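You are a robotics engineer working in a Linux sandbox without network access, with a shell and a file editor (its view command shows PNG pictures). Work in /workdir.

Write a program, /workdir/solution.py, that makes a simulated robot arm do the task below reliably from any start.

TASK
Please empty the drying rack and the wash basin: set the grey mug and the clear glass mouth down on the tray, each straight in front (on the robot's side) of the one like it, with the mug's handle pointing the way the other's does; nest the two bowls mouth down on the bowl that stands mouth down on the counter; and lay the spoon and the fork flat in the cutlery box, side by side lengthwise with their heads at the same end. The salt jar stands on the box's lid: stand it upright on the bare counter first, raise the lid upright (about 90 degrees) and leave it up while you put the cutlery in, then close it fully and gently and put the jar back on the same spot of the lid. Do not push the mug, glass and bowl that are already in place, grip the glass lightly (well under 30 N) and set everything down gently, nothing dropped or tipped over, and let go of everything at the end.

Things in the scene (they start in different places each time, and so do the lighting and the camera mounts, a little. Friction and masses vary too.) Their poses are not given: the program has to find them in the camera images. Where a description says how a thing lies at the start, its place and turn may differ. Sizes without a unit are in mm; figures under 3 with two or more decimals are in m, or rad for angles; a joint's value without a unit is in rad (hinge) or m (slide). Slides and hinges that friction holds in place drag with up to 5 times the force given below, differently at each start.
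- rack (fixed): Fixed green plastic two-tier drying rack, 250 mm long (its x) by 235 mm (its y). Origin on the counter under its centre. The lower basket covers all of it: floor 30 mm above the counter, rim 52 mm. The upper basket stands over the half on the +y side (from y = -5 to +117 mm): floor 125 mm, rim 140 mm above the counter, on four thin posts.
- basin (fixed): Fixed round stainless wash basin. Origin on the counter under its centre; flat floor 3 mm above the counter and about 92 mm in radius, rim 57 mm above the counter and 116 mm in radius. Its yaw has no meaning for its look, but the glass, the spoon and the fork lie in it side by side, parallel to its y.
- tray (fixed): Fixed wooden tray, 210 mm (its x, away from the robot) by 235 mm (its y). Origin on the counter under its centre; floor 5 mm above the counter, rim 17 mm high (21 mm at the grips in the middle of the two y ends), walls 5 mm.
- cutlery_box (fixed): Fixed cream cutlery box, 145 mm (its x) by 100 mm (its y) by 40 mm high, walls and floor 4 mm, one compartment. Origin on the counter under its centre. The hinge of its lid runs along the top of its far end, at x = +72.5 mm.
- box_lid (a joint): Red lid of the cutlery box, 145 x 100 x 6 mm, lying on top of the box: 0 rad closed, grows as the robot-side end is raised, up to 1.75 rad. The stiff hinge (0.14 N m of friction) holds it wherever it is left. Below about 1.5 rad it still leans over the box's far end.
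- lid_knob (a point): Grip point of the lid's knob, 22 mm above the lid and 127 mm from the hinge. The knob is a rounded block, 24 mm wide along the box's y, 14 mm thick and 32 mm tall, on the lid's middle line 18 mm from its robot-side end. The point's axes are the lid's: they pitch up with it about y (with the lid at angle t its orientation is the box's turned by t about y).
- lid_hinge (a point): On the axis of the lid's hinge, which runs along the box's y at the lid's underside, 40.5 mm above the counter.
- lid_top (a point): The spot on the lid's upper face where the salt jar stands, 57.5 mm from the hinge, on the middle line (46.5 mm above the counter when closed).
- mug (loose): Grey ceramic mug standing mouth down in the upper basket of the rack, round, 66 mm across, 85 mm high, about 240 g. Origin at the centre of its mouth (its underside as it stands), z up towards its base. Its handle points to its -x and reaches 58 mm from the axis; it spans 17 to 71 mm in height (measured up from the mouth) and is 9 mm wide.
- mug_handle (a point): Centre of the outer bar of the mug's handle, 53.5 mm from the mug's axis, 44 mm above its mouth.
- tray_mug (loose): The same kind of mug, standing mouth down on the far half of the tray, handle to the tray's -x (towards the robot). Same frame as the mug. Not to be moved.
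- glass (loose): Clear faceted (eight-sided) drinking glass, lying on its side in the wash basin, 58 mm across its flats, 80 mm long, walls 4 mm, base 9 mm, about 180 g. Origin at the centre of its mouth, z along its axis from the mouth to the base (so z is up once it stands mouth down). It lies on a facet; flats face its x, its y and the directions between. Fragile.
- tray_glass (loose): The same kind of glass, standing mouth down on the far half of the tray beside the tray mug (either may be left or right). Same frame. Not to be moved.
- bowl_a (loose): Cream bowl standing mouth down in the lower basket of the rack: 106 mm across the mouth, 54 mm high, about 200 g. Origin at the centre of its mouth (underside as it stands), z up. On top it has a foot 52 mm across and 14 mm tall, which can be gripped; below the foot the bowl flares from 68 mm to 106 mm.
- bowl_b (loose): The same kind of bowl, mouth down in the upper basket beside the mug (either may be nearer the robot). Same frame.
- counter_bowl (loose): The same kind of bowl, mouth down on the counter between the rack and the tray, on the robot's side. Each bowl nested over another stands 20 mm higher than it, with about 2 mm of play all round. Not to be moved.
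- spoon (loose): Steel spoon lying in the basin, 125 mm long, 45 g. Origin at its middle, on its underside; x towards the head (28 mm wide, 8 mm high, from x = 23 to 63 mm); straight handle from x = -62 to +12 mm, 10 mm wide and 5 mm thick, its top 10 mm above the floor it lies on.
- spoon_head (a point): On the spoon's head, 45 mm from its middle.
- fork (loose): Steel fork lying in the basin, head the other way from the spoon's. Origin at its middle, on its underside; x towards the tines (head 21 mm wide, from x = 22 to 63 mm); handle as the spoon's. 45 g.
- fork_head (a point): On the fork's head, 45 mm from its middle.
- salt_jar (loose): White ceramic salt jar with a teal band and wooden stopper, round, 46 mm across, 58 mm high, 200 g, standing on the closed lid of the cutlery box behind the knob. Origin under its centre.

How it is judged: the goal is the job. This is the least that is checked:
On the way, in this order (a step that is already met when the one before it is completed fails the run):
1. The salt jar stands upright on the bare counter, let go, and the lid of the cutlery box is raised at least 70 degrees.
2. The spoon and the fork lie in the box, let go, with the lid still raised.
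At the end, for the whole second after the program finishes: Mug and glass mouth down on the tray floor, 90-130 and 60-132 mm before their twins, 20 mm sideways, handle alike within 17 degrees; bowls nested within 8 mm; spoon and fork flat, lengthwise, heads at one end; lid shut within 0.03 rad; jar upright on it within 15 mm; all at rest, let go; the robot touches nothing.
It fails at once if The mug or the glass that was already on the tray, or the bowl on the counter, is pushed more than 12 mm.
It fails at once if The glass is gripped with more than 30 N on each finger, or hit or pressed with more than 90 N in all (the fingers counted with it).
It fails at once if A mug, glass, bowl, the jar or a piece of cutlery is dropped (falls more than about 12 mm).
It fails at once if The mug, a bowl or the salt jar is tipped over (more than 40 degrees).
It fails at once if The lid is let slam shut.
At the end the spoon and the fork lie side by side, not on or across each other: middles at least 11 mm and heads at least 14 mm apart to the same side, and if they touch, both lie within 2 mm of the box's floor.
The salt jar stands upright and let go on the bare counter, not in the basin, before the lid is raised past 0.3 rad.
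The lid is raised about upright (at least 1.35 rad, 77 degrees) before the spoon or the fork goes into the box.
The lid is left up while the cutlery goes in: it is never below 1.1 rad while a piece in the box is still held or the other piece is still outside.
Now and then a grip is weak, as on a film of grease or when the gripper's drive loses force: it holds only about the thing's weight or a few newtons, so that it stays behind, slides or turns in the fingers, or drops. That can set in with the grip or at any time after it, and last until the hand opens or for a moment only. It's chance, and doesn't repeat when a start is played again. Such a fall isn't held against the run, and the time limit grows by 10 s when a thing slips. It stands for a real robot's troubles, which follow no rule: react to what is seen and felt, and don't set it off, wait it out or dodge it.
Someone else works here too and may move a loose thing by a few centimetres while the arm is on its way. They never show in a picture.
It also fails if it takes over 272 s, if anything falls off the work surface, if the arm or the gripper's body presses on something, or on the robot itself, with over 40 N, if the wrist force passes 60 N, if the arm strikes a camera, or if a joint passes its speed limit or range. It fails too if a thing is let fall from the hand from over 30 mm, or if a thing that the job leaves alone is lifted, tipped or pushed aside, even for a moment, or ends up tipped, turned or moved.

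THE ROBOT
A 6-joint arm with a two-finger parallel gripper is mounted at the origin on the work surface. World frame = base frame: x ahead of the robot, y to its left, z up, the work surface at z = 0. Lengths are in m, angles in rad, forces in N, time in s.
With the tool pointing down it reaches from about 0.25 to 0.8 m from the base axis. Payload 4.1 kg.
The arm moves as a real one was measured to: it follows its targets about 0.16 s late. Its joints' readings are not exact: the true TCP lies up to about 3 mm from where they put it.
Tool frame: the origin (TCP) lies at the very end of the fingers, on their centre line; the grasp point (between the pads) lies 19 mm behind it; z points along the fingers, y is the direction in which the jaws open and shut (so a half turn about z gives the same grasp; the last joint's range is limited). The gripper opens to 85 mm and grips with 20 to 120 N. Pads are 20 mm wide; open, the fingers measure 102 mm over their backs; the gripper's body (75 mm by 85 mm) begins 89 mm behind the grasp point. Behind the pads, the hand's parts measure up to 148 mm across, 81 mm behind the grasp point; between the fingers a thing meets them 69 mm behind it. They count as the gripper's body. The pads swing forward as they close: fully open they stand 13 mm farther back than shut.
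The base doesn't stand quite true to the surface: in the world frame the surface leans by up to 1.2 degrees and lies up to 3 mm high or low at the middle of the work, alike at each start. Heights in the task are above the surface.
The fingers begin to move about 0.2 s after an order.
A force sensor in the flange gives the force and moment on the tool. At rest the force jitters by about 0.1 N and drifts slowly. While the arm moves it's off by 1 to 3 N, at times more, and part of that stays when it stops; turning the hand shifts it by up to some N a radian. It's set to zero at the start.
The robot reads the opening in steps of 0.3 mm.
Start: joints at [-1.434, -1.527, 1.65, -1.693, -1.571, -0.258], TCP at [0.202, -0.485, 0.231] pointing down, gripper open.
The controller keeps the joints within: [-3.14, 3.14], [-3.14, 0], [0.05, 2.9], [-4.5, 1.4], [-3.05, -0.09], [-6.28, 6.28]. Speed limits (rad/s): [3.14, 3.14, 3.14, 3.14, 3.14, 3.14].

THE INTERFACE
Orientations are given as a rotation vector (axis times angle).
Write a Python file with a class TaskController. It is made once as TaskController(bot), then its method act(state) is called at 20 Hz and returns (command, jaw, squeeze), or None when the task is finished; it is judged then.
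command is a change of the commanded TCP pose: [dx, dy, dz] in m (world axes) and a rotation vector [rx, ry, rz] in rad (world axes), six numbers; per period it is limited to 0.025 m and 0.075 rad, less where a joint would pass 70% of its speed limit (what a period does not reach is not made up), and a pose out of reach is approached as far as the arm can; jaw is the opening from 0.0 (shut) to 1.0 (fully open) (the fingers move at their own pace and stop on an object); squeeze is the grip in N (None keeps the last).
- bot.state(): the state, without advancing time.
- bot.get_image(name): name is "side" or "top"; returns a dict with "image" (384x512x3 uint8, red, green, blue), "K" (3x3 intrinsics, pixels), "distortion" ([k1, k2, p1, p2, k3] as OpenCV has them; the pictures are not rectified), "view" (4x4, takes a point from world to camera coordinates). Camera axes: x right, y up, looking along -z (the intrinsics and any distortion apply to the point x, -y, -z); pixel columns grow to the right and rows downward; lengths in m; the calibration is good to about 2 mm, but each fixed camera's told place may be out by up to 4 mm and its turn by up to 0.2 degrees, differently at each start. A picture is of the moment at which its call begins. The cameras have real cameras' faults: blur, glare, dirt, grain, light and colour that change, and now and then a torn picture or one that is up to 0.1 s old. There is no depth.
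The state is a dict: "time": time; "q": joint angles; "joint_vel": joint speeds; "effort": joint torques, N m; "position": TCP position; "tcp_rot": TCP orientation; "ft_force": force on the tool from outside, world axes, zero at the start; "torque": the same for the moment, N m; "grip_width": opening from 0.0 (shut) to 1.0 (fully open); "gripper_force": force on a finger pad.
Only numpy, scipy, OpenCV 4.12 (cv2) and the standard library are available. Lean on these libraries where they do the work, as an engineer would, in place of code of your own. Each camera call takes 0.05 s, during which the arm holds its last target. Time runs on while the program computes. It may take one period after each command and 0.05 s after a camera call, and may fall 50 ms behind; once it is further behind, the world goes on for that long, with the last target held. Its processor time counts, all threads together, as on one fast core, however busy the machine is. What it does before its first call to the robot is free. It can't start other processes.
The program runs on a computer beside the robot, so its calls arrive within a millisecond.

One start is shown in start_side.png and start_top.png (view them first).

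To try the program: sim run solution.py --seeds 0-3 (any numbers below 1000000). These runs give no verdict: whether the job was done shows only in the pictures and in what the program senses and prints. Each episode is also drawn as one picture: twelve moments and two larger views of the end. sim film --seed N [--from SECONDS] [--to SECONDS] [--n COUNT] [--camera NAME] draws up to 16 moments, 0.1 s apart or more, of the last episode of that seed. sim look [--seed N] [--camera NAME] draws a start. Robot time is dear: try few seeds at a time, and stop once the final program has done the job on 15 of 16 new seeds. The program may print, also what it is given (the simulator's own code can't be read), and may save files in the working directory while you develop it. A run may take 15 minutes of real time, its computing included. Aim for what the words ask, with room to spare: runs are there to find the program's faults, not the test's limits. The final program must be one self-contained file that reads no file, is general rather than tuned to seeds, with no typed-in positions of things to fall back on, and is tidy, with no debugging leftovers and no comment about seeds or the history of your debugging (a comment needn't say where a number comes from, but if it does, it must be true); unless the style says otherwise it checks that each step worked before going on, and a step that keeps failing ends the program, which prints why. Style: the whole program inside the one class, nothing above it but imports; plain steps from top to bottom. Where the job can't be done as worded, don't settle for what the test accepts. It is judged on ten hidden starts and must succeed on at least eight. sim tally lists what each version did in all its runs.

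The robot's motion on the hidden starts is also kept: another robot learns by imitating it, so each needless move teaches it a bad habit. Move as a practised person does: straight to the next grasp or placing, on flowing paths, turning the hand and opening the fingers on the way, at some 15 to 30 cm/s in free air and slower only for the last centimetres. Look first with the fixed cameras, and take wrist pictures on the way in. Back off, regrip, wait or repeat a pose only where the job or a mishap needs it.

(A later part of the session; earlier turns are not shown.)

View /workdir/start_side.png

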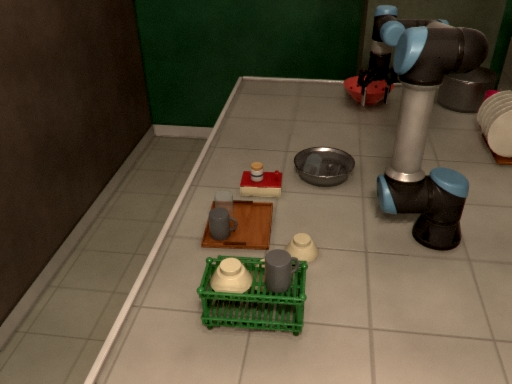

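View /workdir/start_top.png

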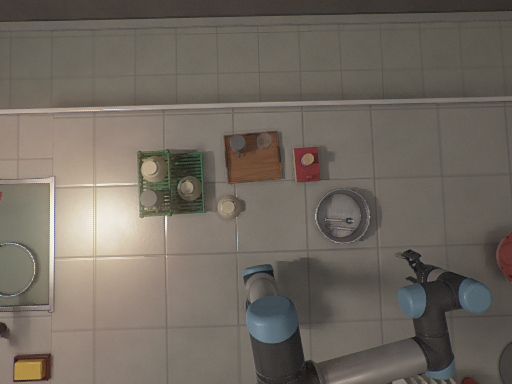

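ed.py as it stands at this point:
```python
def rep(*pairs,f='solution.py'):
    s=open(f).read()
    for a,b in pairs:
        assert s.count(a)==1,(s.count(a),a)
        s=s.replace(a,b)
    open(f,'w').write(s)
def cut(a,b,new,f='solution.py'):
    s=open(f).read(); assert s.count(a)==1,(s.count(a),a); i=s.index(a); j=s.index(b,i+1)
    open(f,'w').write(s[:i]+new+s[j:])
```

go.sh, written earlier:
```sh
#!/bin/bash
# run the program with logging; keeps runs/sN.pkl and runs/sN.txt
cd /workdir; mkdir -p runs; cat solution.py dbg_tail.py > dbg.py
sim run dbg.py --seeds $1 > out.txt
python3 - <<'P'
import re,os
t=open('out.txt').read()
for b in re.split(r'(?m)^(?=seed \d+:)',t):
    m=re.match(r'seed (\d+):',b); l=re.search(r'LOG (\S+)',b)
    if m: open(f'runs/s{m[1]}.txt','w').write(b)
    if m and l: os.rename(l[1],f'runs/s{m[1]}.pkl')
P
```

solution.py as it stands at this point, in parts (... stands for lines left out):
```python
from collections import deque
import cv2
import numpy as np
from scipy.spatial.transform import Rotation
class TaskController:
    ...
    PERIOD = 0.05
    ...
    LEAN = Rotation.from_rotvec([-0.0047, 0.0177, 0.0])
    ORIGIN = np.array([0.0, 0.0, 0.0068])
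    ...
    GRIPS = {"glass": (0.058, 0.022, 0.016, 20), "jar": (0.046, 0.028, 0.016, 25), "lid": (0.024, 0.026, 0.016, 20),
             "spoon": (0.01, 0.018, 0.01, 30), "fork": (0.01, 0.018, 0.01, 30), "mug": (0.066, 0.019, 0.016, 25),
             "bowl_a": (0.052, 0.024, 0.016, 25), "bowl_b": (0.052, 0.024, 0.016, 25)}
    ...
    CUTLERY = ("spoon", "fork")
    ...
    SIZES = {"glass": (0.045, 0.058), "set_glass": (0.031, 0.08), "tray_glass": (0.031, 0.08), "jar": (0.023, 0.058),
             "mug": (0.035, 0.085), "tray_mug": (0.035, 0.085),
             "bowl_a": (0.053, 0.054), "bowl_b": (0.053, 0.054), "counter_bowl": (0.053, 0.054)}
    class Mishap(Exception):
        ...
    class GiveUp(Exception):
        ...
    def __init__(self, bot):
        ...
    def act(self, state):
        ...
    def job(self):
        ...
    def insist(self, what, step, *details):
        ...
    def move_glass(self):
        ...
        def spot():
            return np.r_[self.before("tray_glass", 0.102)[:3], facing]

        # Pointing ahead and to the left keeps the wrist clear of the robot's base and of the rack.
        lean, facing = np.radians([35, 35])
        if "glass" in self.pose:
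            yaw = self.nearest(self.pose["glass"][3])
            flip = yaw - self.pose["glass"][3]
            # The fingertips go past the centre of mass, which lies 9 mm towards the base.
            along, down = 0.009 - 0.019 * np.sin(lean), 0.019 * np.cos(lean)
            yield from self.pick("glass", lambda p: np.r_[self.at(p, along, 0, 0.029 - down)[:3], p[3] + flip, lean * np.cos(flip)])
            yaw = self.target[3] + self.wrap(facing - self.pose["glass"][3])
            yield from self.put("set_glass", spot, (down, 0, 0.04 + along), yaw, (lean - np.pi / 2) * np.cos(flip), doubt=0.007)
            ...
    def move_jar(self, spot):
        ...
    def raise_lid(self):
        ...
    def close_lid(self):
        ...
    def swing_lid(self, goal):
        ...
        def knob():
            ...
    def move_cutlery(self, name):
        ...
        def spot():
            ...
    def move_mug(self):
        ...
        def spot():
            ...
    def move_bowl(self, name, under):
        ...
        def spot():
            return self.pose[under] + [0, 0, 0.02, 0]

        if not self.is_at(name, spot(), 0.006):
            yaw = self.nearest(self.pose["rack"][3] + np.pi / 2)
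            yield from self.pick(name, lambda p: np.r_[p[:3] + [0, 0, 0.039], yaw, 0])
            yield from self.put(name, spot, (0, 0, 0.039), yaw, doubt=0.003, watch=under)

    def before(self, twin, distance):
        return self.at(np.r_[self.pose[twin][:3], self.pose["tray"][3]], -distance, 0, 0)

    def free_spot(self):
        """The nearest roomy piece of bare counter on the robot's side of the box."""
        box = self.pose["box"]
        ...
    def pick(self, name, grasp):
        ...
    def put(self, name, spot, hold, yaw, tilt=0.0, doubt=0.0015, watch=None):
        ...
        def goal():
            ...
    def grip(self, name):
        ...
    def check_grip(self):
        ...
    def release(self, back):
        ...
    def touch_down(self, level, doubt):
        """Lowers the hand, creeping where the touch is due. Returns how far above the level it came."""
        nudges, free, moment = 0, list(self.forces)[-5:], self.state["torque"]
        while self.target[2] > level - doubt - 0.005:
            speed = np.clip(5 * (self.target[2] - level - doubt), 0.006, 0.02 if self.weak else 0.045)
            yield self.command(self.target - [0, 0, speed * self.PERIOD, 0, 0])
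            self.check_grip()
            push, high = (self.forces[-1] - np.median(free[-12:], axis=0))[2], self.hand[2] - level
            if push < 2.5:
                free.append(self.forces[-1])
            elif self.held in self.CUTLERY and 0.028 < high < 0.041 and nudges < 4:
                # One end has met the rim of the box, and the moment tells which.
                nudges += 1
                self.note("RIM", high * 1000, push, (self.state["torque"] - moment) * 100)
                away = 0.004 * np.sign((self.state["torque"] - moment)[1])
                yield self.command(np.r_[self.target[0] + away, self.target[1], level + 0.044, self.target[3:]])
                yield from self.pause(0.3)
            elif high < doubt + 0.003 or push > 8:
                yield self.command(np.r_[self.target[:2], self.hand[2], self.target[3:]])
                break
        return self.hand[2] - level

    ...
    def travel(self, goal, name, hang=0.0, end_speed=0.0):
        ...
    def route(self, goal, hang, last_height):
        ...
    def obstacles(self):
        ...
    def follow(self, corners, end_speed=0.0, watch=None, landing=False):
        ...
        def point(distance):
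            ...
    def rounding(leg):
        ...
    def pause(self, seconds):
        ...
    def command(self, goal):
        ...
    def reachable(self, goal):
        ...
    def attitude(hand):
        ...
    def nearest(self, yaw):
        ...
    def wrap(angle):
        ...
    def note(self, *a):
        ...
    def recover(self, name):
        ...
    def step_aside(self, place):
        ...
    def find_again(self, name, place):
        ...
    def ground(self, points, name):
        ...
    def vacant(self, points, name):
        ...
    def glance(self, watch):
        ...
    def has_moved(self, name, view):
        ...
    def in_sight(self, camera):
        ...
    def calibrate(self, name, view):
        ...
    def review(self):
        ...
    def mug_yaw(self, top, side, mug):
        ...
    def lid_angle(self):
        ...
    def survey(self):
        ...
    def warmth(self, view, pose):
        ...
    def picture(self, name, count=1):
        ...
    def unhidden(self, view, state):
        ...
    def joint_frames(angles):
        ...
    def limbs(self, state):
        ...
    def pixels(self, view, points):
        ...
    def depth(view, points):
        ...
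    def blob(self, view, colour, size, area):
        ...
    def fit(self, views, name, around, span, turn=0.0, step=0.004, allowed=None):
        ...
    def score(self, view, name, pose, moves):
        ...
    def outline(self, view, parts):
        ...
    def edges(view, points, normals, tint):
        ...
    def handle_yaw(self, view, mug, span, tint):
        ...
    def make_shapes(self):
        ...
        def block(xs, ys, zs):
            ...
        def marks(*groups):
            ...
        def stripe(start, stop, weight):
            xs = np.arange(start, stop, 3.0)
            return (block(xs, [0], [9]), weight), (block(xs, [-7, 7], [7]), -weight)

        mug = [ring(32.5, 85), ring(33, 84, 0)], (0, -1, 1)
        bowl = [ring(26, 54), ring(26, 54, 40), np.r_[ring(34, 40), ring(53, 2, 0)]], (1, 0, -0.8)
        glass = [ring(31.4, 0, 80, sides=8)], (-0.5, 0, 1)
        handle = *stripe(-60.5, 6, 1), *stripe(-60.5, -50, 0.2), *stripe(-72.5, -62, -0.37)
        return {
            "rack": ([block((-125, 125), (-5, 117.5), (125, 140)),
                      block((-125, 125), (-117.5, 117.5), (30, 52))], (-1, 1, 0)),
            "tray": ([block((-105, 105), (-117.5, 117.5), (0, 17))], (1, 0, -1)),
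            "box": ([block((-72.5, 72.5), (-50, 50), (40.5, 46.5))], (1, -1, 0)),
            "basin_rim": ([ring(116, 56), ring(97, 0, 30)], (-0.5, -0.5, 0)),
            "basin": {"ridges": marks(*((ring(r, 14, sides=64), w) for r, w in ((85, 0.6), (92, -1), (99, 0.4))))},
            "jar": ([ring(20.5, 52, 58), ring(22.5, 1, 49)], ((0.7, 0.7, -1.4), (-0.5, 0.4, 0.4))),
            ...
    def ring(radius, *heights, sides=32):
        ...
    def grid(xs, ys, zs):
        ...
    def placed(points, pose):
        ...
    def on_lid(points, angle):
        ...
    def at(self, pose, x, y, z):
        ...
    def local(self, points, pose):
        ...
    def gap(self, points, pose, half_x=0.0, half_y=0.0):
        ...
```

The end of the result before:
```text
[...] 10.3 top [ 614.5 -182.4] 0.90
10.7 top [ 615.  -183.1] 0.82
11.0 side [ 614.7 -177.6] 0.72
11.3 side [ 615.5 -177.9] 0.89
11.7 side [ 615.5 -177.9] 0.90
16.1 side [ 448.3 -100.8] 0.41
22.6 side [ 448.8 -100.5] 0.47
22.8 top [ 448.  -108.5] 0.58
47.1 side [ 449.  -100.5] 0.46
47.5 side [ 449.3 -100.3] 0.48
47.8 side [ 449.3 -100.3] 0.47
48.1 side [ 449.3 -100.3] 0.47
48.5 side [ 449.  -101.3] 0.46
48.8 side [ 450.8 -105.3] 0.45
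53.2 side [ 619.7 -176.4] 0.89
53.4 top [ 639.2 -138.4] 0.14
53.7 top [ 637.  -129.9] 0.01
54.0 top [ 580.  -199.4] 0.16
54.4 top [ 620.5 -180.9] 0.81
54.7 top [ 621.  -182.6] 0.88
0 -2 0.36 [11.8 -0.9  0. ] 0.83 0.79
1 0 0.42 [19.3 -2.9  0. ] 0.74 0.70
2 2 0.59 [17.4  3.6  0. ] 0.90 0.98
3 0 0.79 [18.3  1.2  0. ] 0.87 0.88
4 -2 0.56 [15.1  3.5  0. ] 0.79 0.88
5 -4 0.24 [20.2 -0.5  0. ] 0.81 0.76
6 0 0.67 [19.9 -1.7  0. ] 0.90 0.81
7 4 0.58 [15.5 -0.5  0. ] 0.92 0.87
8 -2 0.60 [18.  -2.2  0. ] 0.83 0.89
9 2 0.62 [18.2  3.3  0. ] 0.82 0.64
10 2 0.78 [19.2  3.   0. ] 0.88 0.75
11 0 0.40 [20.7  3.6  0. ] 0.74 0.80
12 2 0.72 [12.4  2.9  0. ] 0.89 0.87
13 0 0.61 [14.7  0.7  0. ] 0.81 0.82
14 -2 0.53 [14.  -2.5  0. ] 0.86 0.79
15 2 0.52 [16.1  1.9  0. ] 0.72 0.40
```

```bash
cd /workdir; sed -i 's/ring(20.5, 52, 58), ring(22.5, 1, 49)/ring(20.5, 49, 57), ring(22.5, 1, 47)/' solution.py; time ./go.sh 3-6; grep -v "glance" out.txt
```

```text
seed 3: stopped at 8.63 s: the program stopped with an error, or used up its computing time (8.63 s, 0.38 s of it while the program computed)
  peaks (forces smoothed over 0.04 s; joint_speed as a share of its limit): {'wrist_N': 6.39, 'joint_speed': 0.31}
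  printed:
    Traceback (most recent call last):
      File "/workdir/dbg.py", line 921, in act
        r = super().act(st)
      File "/workdir/dbg.py", line 63, in act
        return next(self.steps, None)
      File "/workdir/dbg.py", line 78, in job
        yield from self.insist("stand the jar on the counter", self.move_jar, self.free_spot())
      File "/workdir/dbg.py", line 99, in insist
        return (yield from step(*details))
                ^^^^^^^^^^^^^^^^^^^^^^^^^
      File "/workdir/dbg.py", line 129, in move_jar
        if not self.is_at("jar", spot, 0.008):
               ^^^^^^^^^^
    AttributeError: 'TaskController' object has no attribute 'is_at'
    LOG runs/18623329414.pkl
    0.0 handle -78.78 0.59
    3.5 glass grip 57.04 22.24 [ 0.5 -0.3  4.5]
    7.8 set_glass touched 8.18 [-1.7  0.6  6.2]
    8.6 calib set_glass top [-0.2 -4.7] 0.81 shift [0. 0.]
seed 4: stopped at 10.40 s: the program stopped with an error, or used up its computing time (10.4 s, 0.45 s of it while the program computed)
  peaks (forces smoothed over 0.04 s; joint_speed as a share of its limit): {'wrist_N': 5.82, 'joint_speed': 0.36}
  printed:
    Traceback (most recent call last):
      File "/workdir/dbg.py", line 921, in act
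        r = super().act(st)
      File "/workdir/dbg.py", line 63, in act
        return next(self.steps, None)
      File "/workdir/dbg.py", line 78, in job
        yield from self.insist("stand the jar on the counter", self.move_jar, self.free_spot())
      File "/workdir/dbg.py", line 99, in insist
        return (yield from step(*details))
                ^^^^^^^^^^^^^^^^^^^^^^^^^
      File "/workdir/dbg.py", line 129, in move_jar
        if not self.is_at("jar", spot, 0.008):
               ^^^^^^^^^^
    AttributeError: 'TaskController' object has no attribute 'is_at'
    LOG runs/18623064354.pkl
    0.0 handle -30.65 0.83
    3.7 glass grip 56.76 22.86 [ 0.9 -0.7  2.7]
    9.6 set_glass touched -0.24 [-1.3 -0.2  7.5]
    10.3 calib set_glass top [ 0.  -0.8] 0.80 shift [0. 0.]
seed 5: stopped at 11.96 s: the program stopped with an error, or used up its computing time (11.96 s, 0.36 s of it while the program computed)
  peaks (forces smoothed over 0.04 s; joint_speed as a share of its limit): {'wrist_N': 4.88, 'joint_speed': 0.3}
  printed:
    Traceback (most recent call last):
      File "/workdir/dbg.py", line 921, in act
        r = super().act(st)
      File "/workdir/dbg.py", line 63, in act
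        return next(self.steps, None)
      File "/workdir/dbg.py", line 78, in job
        yield from self.insist("stand the jar on the counter", self.move_jar, self.free_spot())
      File "/workdir/dbg.py", line 99, in insist
        return (yield from step(*details))
                ^^^^^^^^^^^^^^^^^^^^^^^^^
      File "/workdir/dbg.py", line 129, in move_jar
        if not self.is_at("jar", spot, 0.008):
               ^^^^^^^^^^
    AttributeError: 'TaskController' object has no attribute 'is_at'
    LOG runs/18623398595.pkl
    0.0 handle -106.86 0.13
    3.6 glass grip 56.76 22.55 [ 0.  -0.5  2.2]
    3.8 WEAK 9.84
    3.8 s, trying to set the glass on the tray: the grip is weak.
    5.0 glass grip 56.76 22.42 [ 0.2 -0.2  1.9]
    11.1 set_glass touched -1.24 [-0.8 -0.5  5.7]
    11.9 calib set_glass top [ 0.2 -1.8] 0.65 shift [0. 0.]
seed 6: stopped at 10.62 s: the program stopped with an error, or used up its computing time (10.62 s, 0.42 s of it while the program computed)
  peaks (forces smoothed over 0.04 s; joint_speed as a share of its limit): {'wrist_N': 5.32, 'joint_speed': 0.45}
  printed:
    Traceback (most recent call last):
      File "/workdir/dbg.py", line 921, in act
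        r = super().act(st)
      File "/workdir/dbg.py", line 63, in act
        return next(self.steps, None)
      File "/workdir/dbg.py", line 78, in job
        yield from self.insist("stand the jar on the counter", self.move_jar, self.free_spot())
      File "/workdir/dbg.py", line 99, in insist
        return (yield from step(*details))
                ^^^^^^^^^^^^^^^^^^^^^^^^^
      File "/workdir/dbg.py", line 129, in move_jar
        if not self.is_at("jar", spot, 0.008):
               ^^^^^^^^^^
    AttributeError: 'TaskController' object has no attribute 'is_at'
    LOG runs/18623328915.pkl
    0.0 handle -48.70 0.59
    4.2 glass grip 56.76 22.47 [0.6 0.8 3.4]
    9.8 set_glass touched -2.29 [-0.7 -0.5  7.1]
    10.6 calib set_glass top [ 0.5 -3.2] 0.89 shift [0. 0.]
seed 3 drawn, picture: /workdir/pics/film_28_3.png
seed 4 drawn, picture: /workdir/pics/film_28_4.png
seed 5 drawn, picture: /workdir/pics/film_28_5.png
seed 6 drawn, picture: /workdir/pics/film_28_6.png
4 run

real	0m54.926s
user	0m0.085s
sys	0m0.043s
```

```bash
cd /workdir; python3 - <<'E'
from ed import *
rep(('''    def before(''','''    def is_at(self, name, spot, distance, angle=np.pi):
        off = self.pose[name] - spot
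        return np.linalg.norm(off[:3]) < distance and abs(self.wrap(off[3])) <= angle

    def before('''),("doubt=0.007","doubt=0.009"),("0.006, 0.02 if","0.005 + 0.7 * doubt, 0.02 if"))
E
time ./go.sh 3-6; grep -v "glance" out.txt
```

```text
seed 3: stopped at 27.56 s: the program stopped with an error, or used up its computing time (27.56 s, 0.31 s of it while the program computed)
  peaks (forces smoothed over 0.04 s; joint_speed as a share of its limit): {'wrist_N': 15.6, 'joint_speed': 0.5}
  printed:
    LOG runs/18762117391.pkl
    0.0 handle -78.78 0.59
    3.4 glass grip 57.04 22.24 [ 0.1 -0.8  5. ]
    7.9 set_glass touched 8.07 [-0.8  0.4  9.6]
    8.7 calib set_glass top [ 0.  -4.7] 0.81 shift [0. 0.]
    11.5 jar grip 44.43 25.74 [0.1 0.2 3.3]
    14.1 jar touched 0.55 [-3.2  1.9 13.6]
      File "/workdir/dbg.py", line 925, in act
        r = super().act(st)
      File "/workdir/dbg.py", line 63, in act
        return next(self.steps, None)
      File "/workdir/dbg.py", line 80, in job
        yield from self.insist("lay the spoon in the box", self.move_cutlery, "spoon")
      File "/workdir/dbg.py", line 99, in insist
        return (yield from step(*details))
                ^^^^^^^^^^^^^^^^^^^^^^^^^
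      File "/workdir/dbg.py", line 187, in move_cutlery
        yield from self.put(name, spot, (-0.001, 0, 0.002), self.target[3] + self.wrap(spot()[3] - self.pose[name][3]))
      File "/workdir/dbg.py", line 248, in put
        self.pose[name] = spot().copy()
                          ~~~~^^
      File "/workdir/dbg.py", line 182, in spot
        place[3] += np.pi * (np.cos(self.pose["spoon"][3] - place[3]) < 0)
                                    ~~~~~~~~~^^^^^^^^^
    KeyError: 'spoon'
    
    17.6 lid grip 22.65 22.13 [-5.2  9.5 10. ]
    19.9 swing 1.65 [0.  0.8 0.4] -6.41 -5.14 154.62
    20.5 lid 1.56 0.85
    20.6 calib jar top [ 0.8 -1. ] 0.63 shift [ 0.  -4.2]
    23.7 spoon grip 6.88 31.95 [-0.6  0.8  2. ]
    27.6 spoon touched -0.10 [-2.3  0.4  6.8]
seed 4: stopped at 28.57 s: the program stopped with an error, or used up its computing time (28.57 s, 0.38 s of it while the program computed)
  peaks (forces smoothed over 0.04 s; joint_speed as a share of its limit): {'wrist_N': 10.73, 'joint_speed': 0.54}
  printed:
    LOG runs/18762187012.pkl
    0.0 handle -30.65 0.83
    3.6 glass grip 56.76 22.86 [ 0.9 -0.1  3.4]
    9.0 set_glass touched -0.31 [-1.3 -2.4  9.9]
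    9.8 calib set_glass top [ 0. -1.] 0.82 shift [0. 0.]
    12.9 jar grip 44.43 25.39 [-0.8  0.   4.1]
    15.5 jar touched 0.53 [-2.4  2.6 14. ]
    Traceback (most recent call last):
      File "/workdir/dbg.py", line 925, in act
        r = super().act(st)
      File "/workdir/dbg.py", line 63, in act
        return next(self.steps, None)
      File "/workdir/dbg.py", line 80, in job
        yield from self.insist("lay the spoon in the box", self.move_cutlery, "spoon")
      File "/workdir/dbg.py", line 99, in insist
        return (yield from step(*details))
                ^^^^^^^^^^^^^^^^^^^^^^^^^
      File "/workdir/dbg.py", line 187, in move_cutlery
        yield from self.put(name, spot, (-0.001, 0, 0.002), self.target[3] + self.wrap(spot()[3] - self.pose[name][3]))
      File "/workdir/dbg.py", line 248, in put
        self.pose[name] = spot().copy()
                          ~~~~^^
      File "/workdir/dbg.py", line 182, in spot
        place[3] += np.pi * (np.cos(self.pose["spoon"][3] - place[3]) < 0)
                                    ~~~~~~~~~^^^^^^^^^
    KeyError: 'spoon'
    19.0 lid grip 22.36 23.17 [-2.1 -0.8  3.8]
    21.3 swing 1.65 [ 0.  -0.   1.1] -5.56 -4.35 155.22
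    21.9 lid 1.58 0.88
    22.0 calib jar top [-1.2  0.5] 0.65 shift [ 0.  -0.9]
    24.9 spoon grip 6.88 31.95 [0.2 0.5 2.4]
    28.6 spoon touched -0.08 [-1.5  0.1  8.7]
seed 5: stopped at 30.11 s: the program stopped with an error, or used up its computing time (30.11 s, 0.41 s of it while the program computed)
  peaks (forces smoothed over 0.04 s; joint_speed as a share of its limit): {'wrist_N': 8.63, 'joint_speed': 0.55}
  printed:
    LOG runs/18762094554.pkl
    0.0 handle -106.86 0.13
    3.6 glass grip 56.76 22.55 [ 0.4 -0.4  1.7]
    9.2 set_glass touched -0.79 [-1.9 -0.3 11. ]
    10.0 calib set_glass top [ 0.2 -1.8] 0.64 shift [0. 0.]
    13.0 jar grip 44.43 26.00 [ 0.6 -0.2  3. ]
    15.6 jar touched 0.45 [-1.7  1.5 10.8]
      File "/workdir/dbg.py", line 925, in act
        r = super().act(st)
      File "/workdir/dbg.py", line 63, in act
        return next(self.steps, None)
      File "/workdir/dbg.py", line 80, in job
        yield from self.insist("lay the spoon in the box", self.move_cutlery, "spoon")
      File "/workdir/dbg.py", line 99, in insist
        return (yield from step(*details))
                ^^^^^^^^^^^^^^^^^^^^^^^^^
      File "/workdir/dbg.py", line 187, in move_cutlery
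        yield from self.put(name, spot, (-0.001, 0, 0.002), self.target[3] + self.wrap(spot()[3] - self.pose[name][3]))
      File "/workdir/dbg.py", line 248, in put
        self.pose[name] = spot().copy()
                          ~~~~^^
      File "/workdir/dbg.py", line 182, in spot
        place[3] += np.pi * (np.cos(self.pose["spoon"][3] - place[3]) < 0)
                                    ~~~~~~~~~^^^^^^^^^
    KeyError: 'spoon'
     bowl_b top 1.00 0.59
    19.1 lid grip 22.36 23.55 [-1.4 -5.2  2.6]
    21.4 swing 1.65 [ 0.1 -0.7  0.8] -5.81 -4.21 155.06
    22.0 lid 1.58 0.76
    22.1 calib jar top [-0.2  0.8] 0.65 shift [ 0.2 -1.6]
    25.6 spoon grip 6.88 31.94 [-0.8  1.   2.2]
    29.6 WEAK 1.89
    30.1 spoon touched -1.45 [-1.6  0.7  8. ]
seed 6: stopped at 28.52 s: the program stopped with an error, or used up its computing time (28.52 s, 0.47 s of it while the program computed)
  peaks (forces smoothed over 0.04 s; joint_speed as a share of its limit): {'wrist_N': 15.34, 'joint_speed': 0.51}
  printed:
    LOG runs/18762132266.pkl
    0.0 handle -48.70 0.59
    4.3 glass grip 56.76 22.45 [ 0.4 -0.3  3.6]
    9.2 set_glass touched -2.41 [-1.2 -1.3 11. ]
    10.0 calib set_glass top [ 1.2 -3.2] 0.96 shift [0. 0.]
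    12.8 jar grip 44.43 25.77 [ 0.7 -0.1  2.7]
    15.5 jar touched 0.47 [-1.5  0.8 12.6]
    19.0 lid grip 22.36 22.63 [-4.3 10.1 10. ]
    21.3 swing 1.65 [-0.1  1.   0.5] -4.60 -3.48 154.75
    22.0 lid 1.56 0.86
    22.1 calib jar top [ 0.  -0.5] 0.58 shift [ 1.1 -2.9]
      File "/workdir/dbg.py", line 925, in act
        r = super().act(st)
      File "/workdir/dbg.py", line 63, in act
        return next(self.steps, None)
      File "/workdir/dbg.py", line 80, in job
        yield from self.insist("lay the spoon in the box", self.move_cutlery, "spoon")
      File "/workdir/dbg.py", line 99, in insist
        return (yield from step(*details))
                ^^^^^^^^^^^^^^^^^^^^^^^^^
      File "/workdir/dbg.py", line 187, in move_cutlery
        yield from self.put(name, spot, (-0.001, 0, 0.002), self.target[3] + self.wrap(spot()[3] - self.pose[name][3]))
      File "/workdir/dbg.py", line 248, in put
        self.pose[name] = spot().copy()
                          ~~~~^^
      File "/workdir/dbg.py", line 182, in spot
        place[3] += np.pi * (np.cos(self.pose["spoon"][3] - place[3]) < 0)
                                    ~~~~~~~~~^^^^^^^^^
    KeyError: 'spoon'
     tray_mug top 1.06 0.29
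    24.9 spoon grip 6.88 31.97 [-0.4 -0.   3. ]
    28.5 spoon touched -0.07 [-0.7  0.6  6.9]
seed 3 drawn, picture: /workdir/pics/film_32_3.png
seed 4 drawn, picture: /workdir/pics/film_32_4.png
seed 5 drawn, picture: /workdir/pics/film_32_5.png
seed 6 drawn, picture: /workdir/pics/film_32_6.png
4 run

real	1m39.640s
user	0m0.133s
sys	0m0.045s
```

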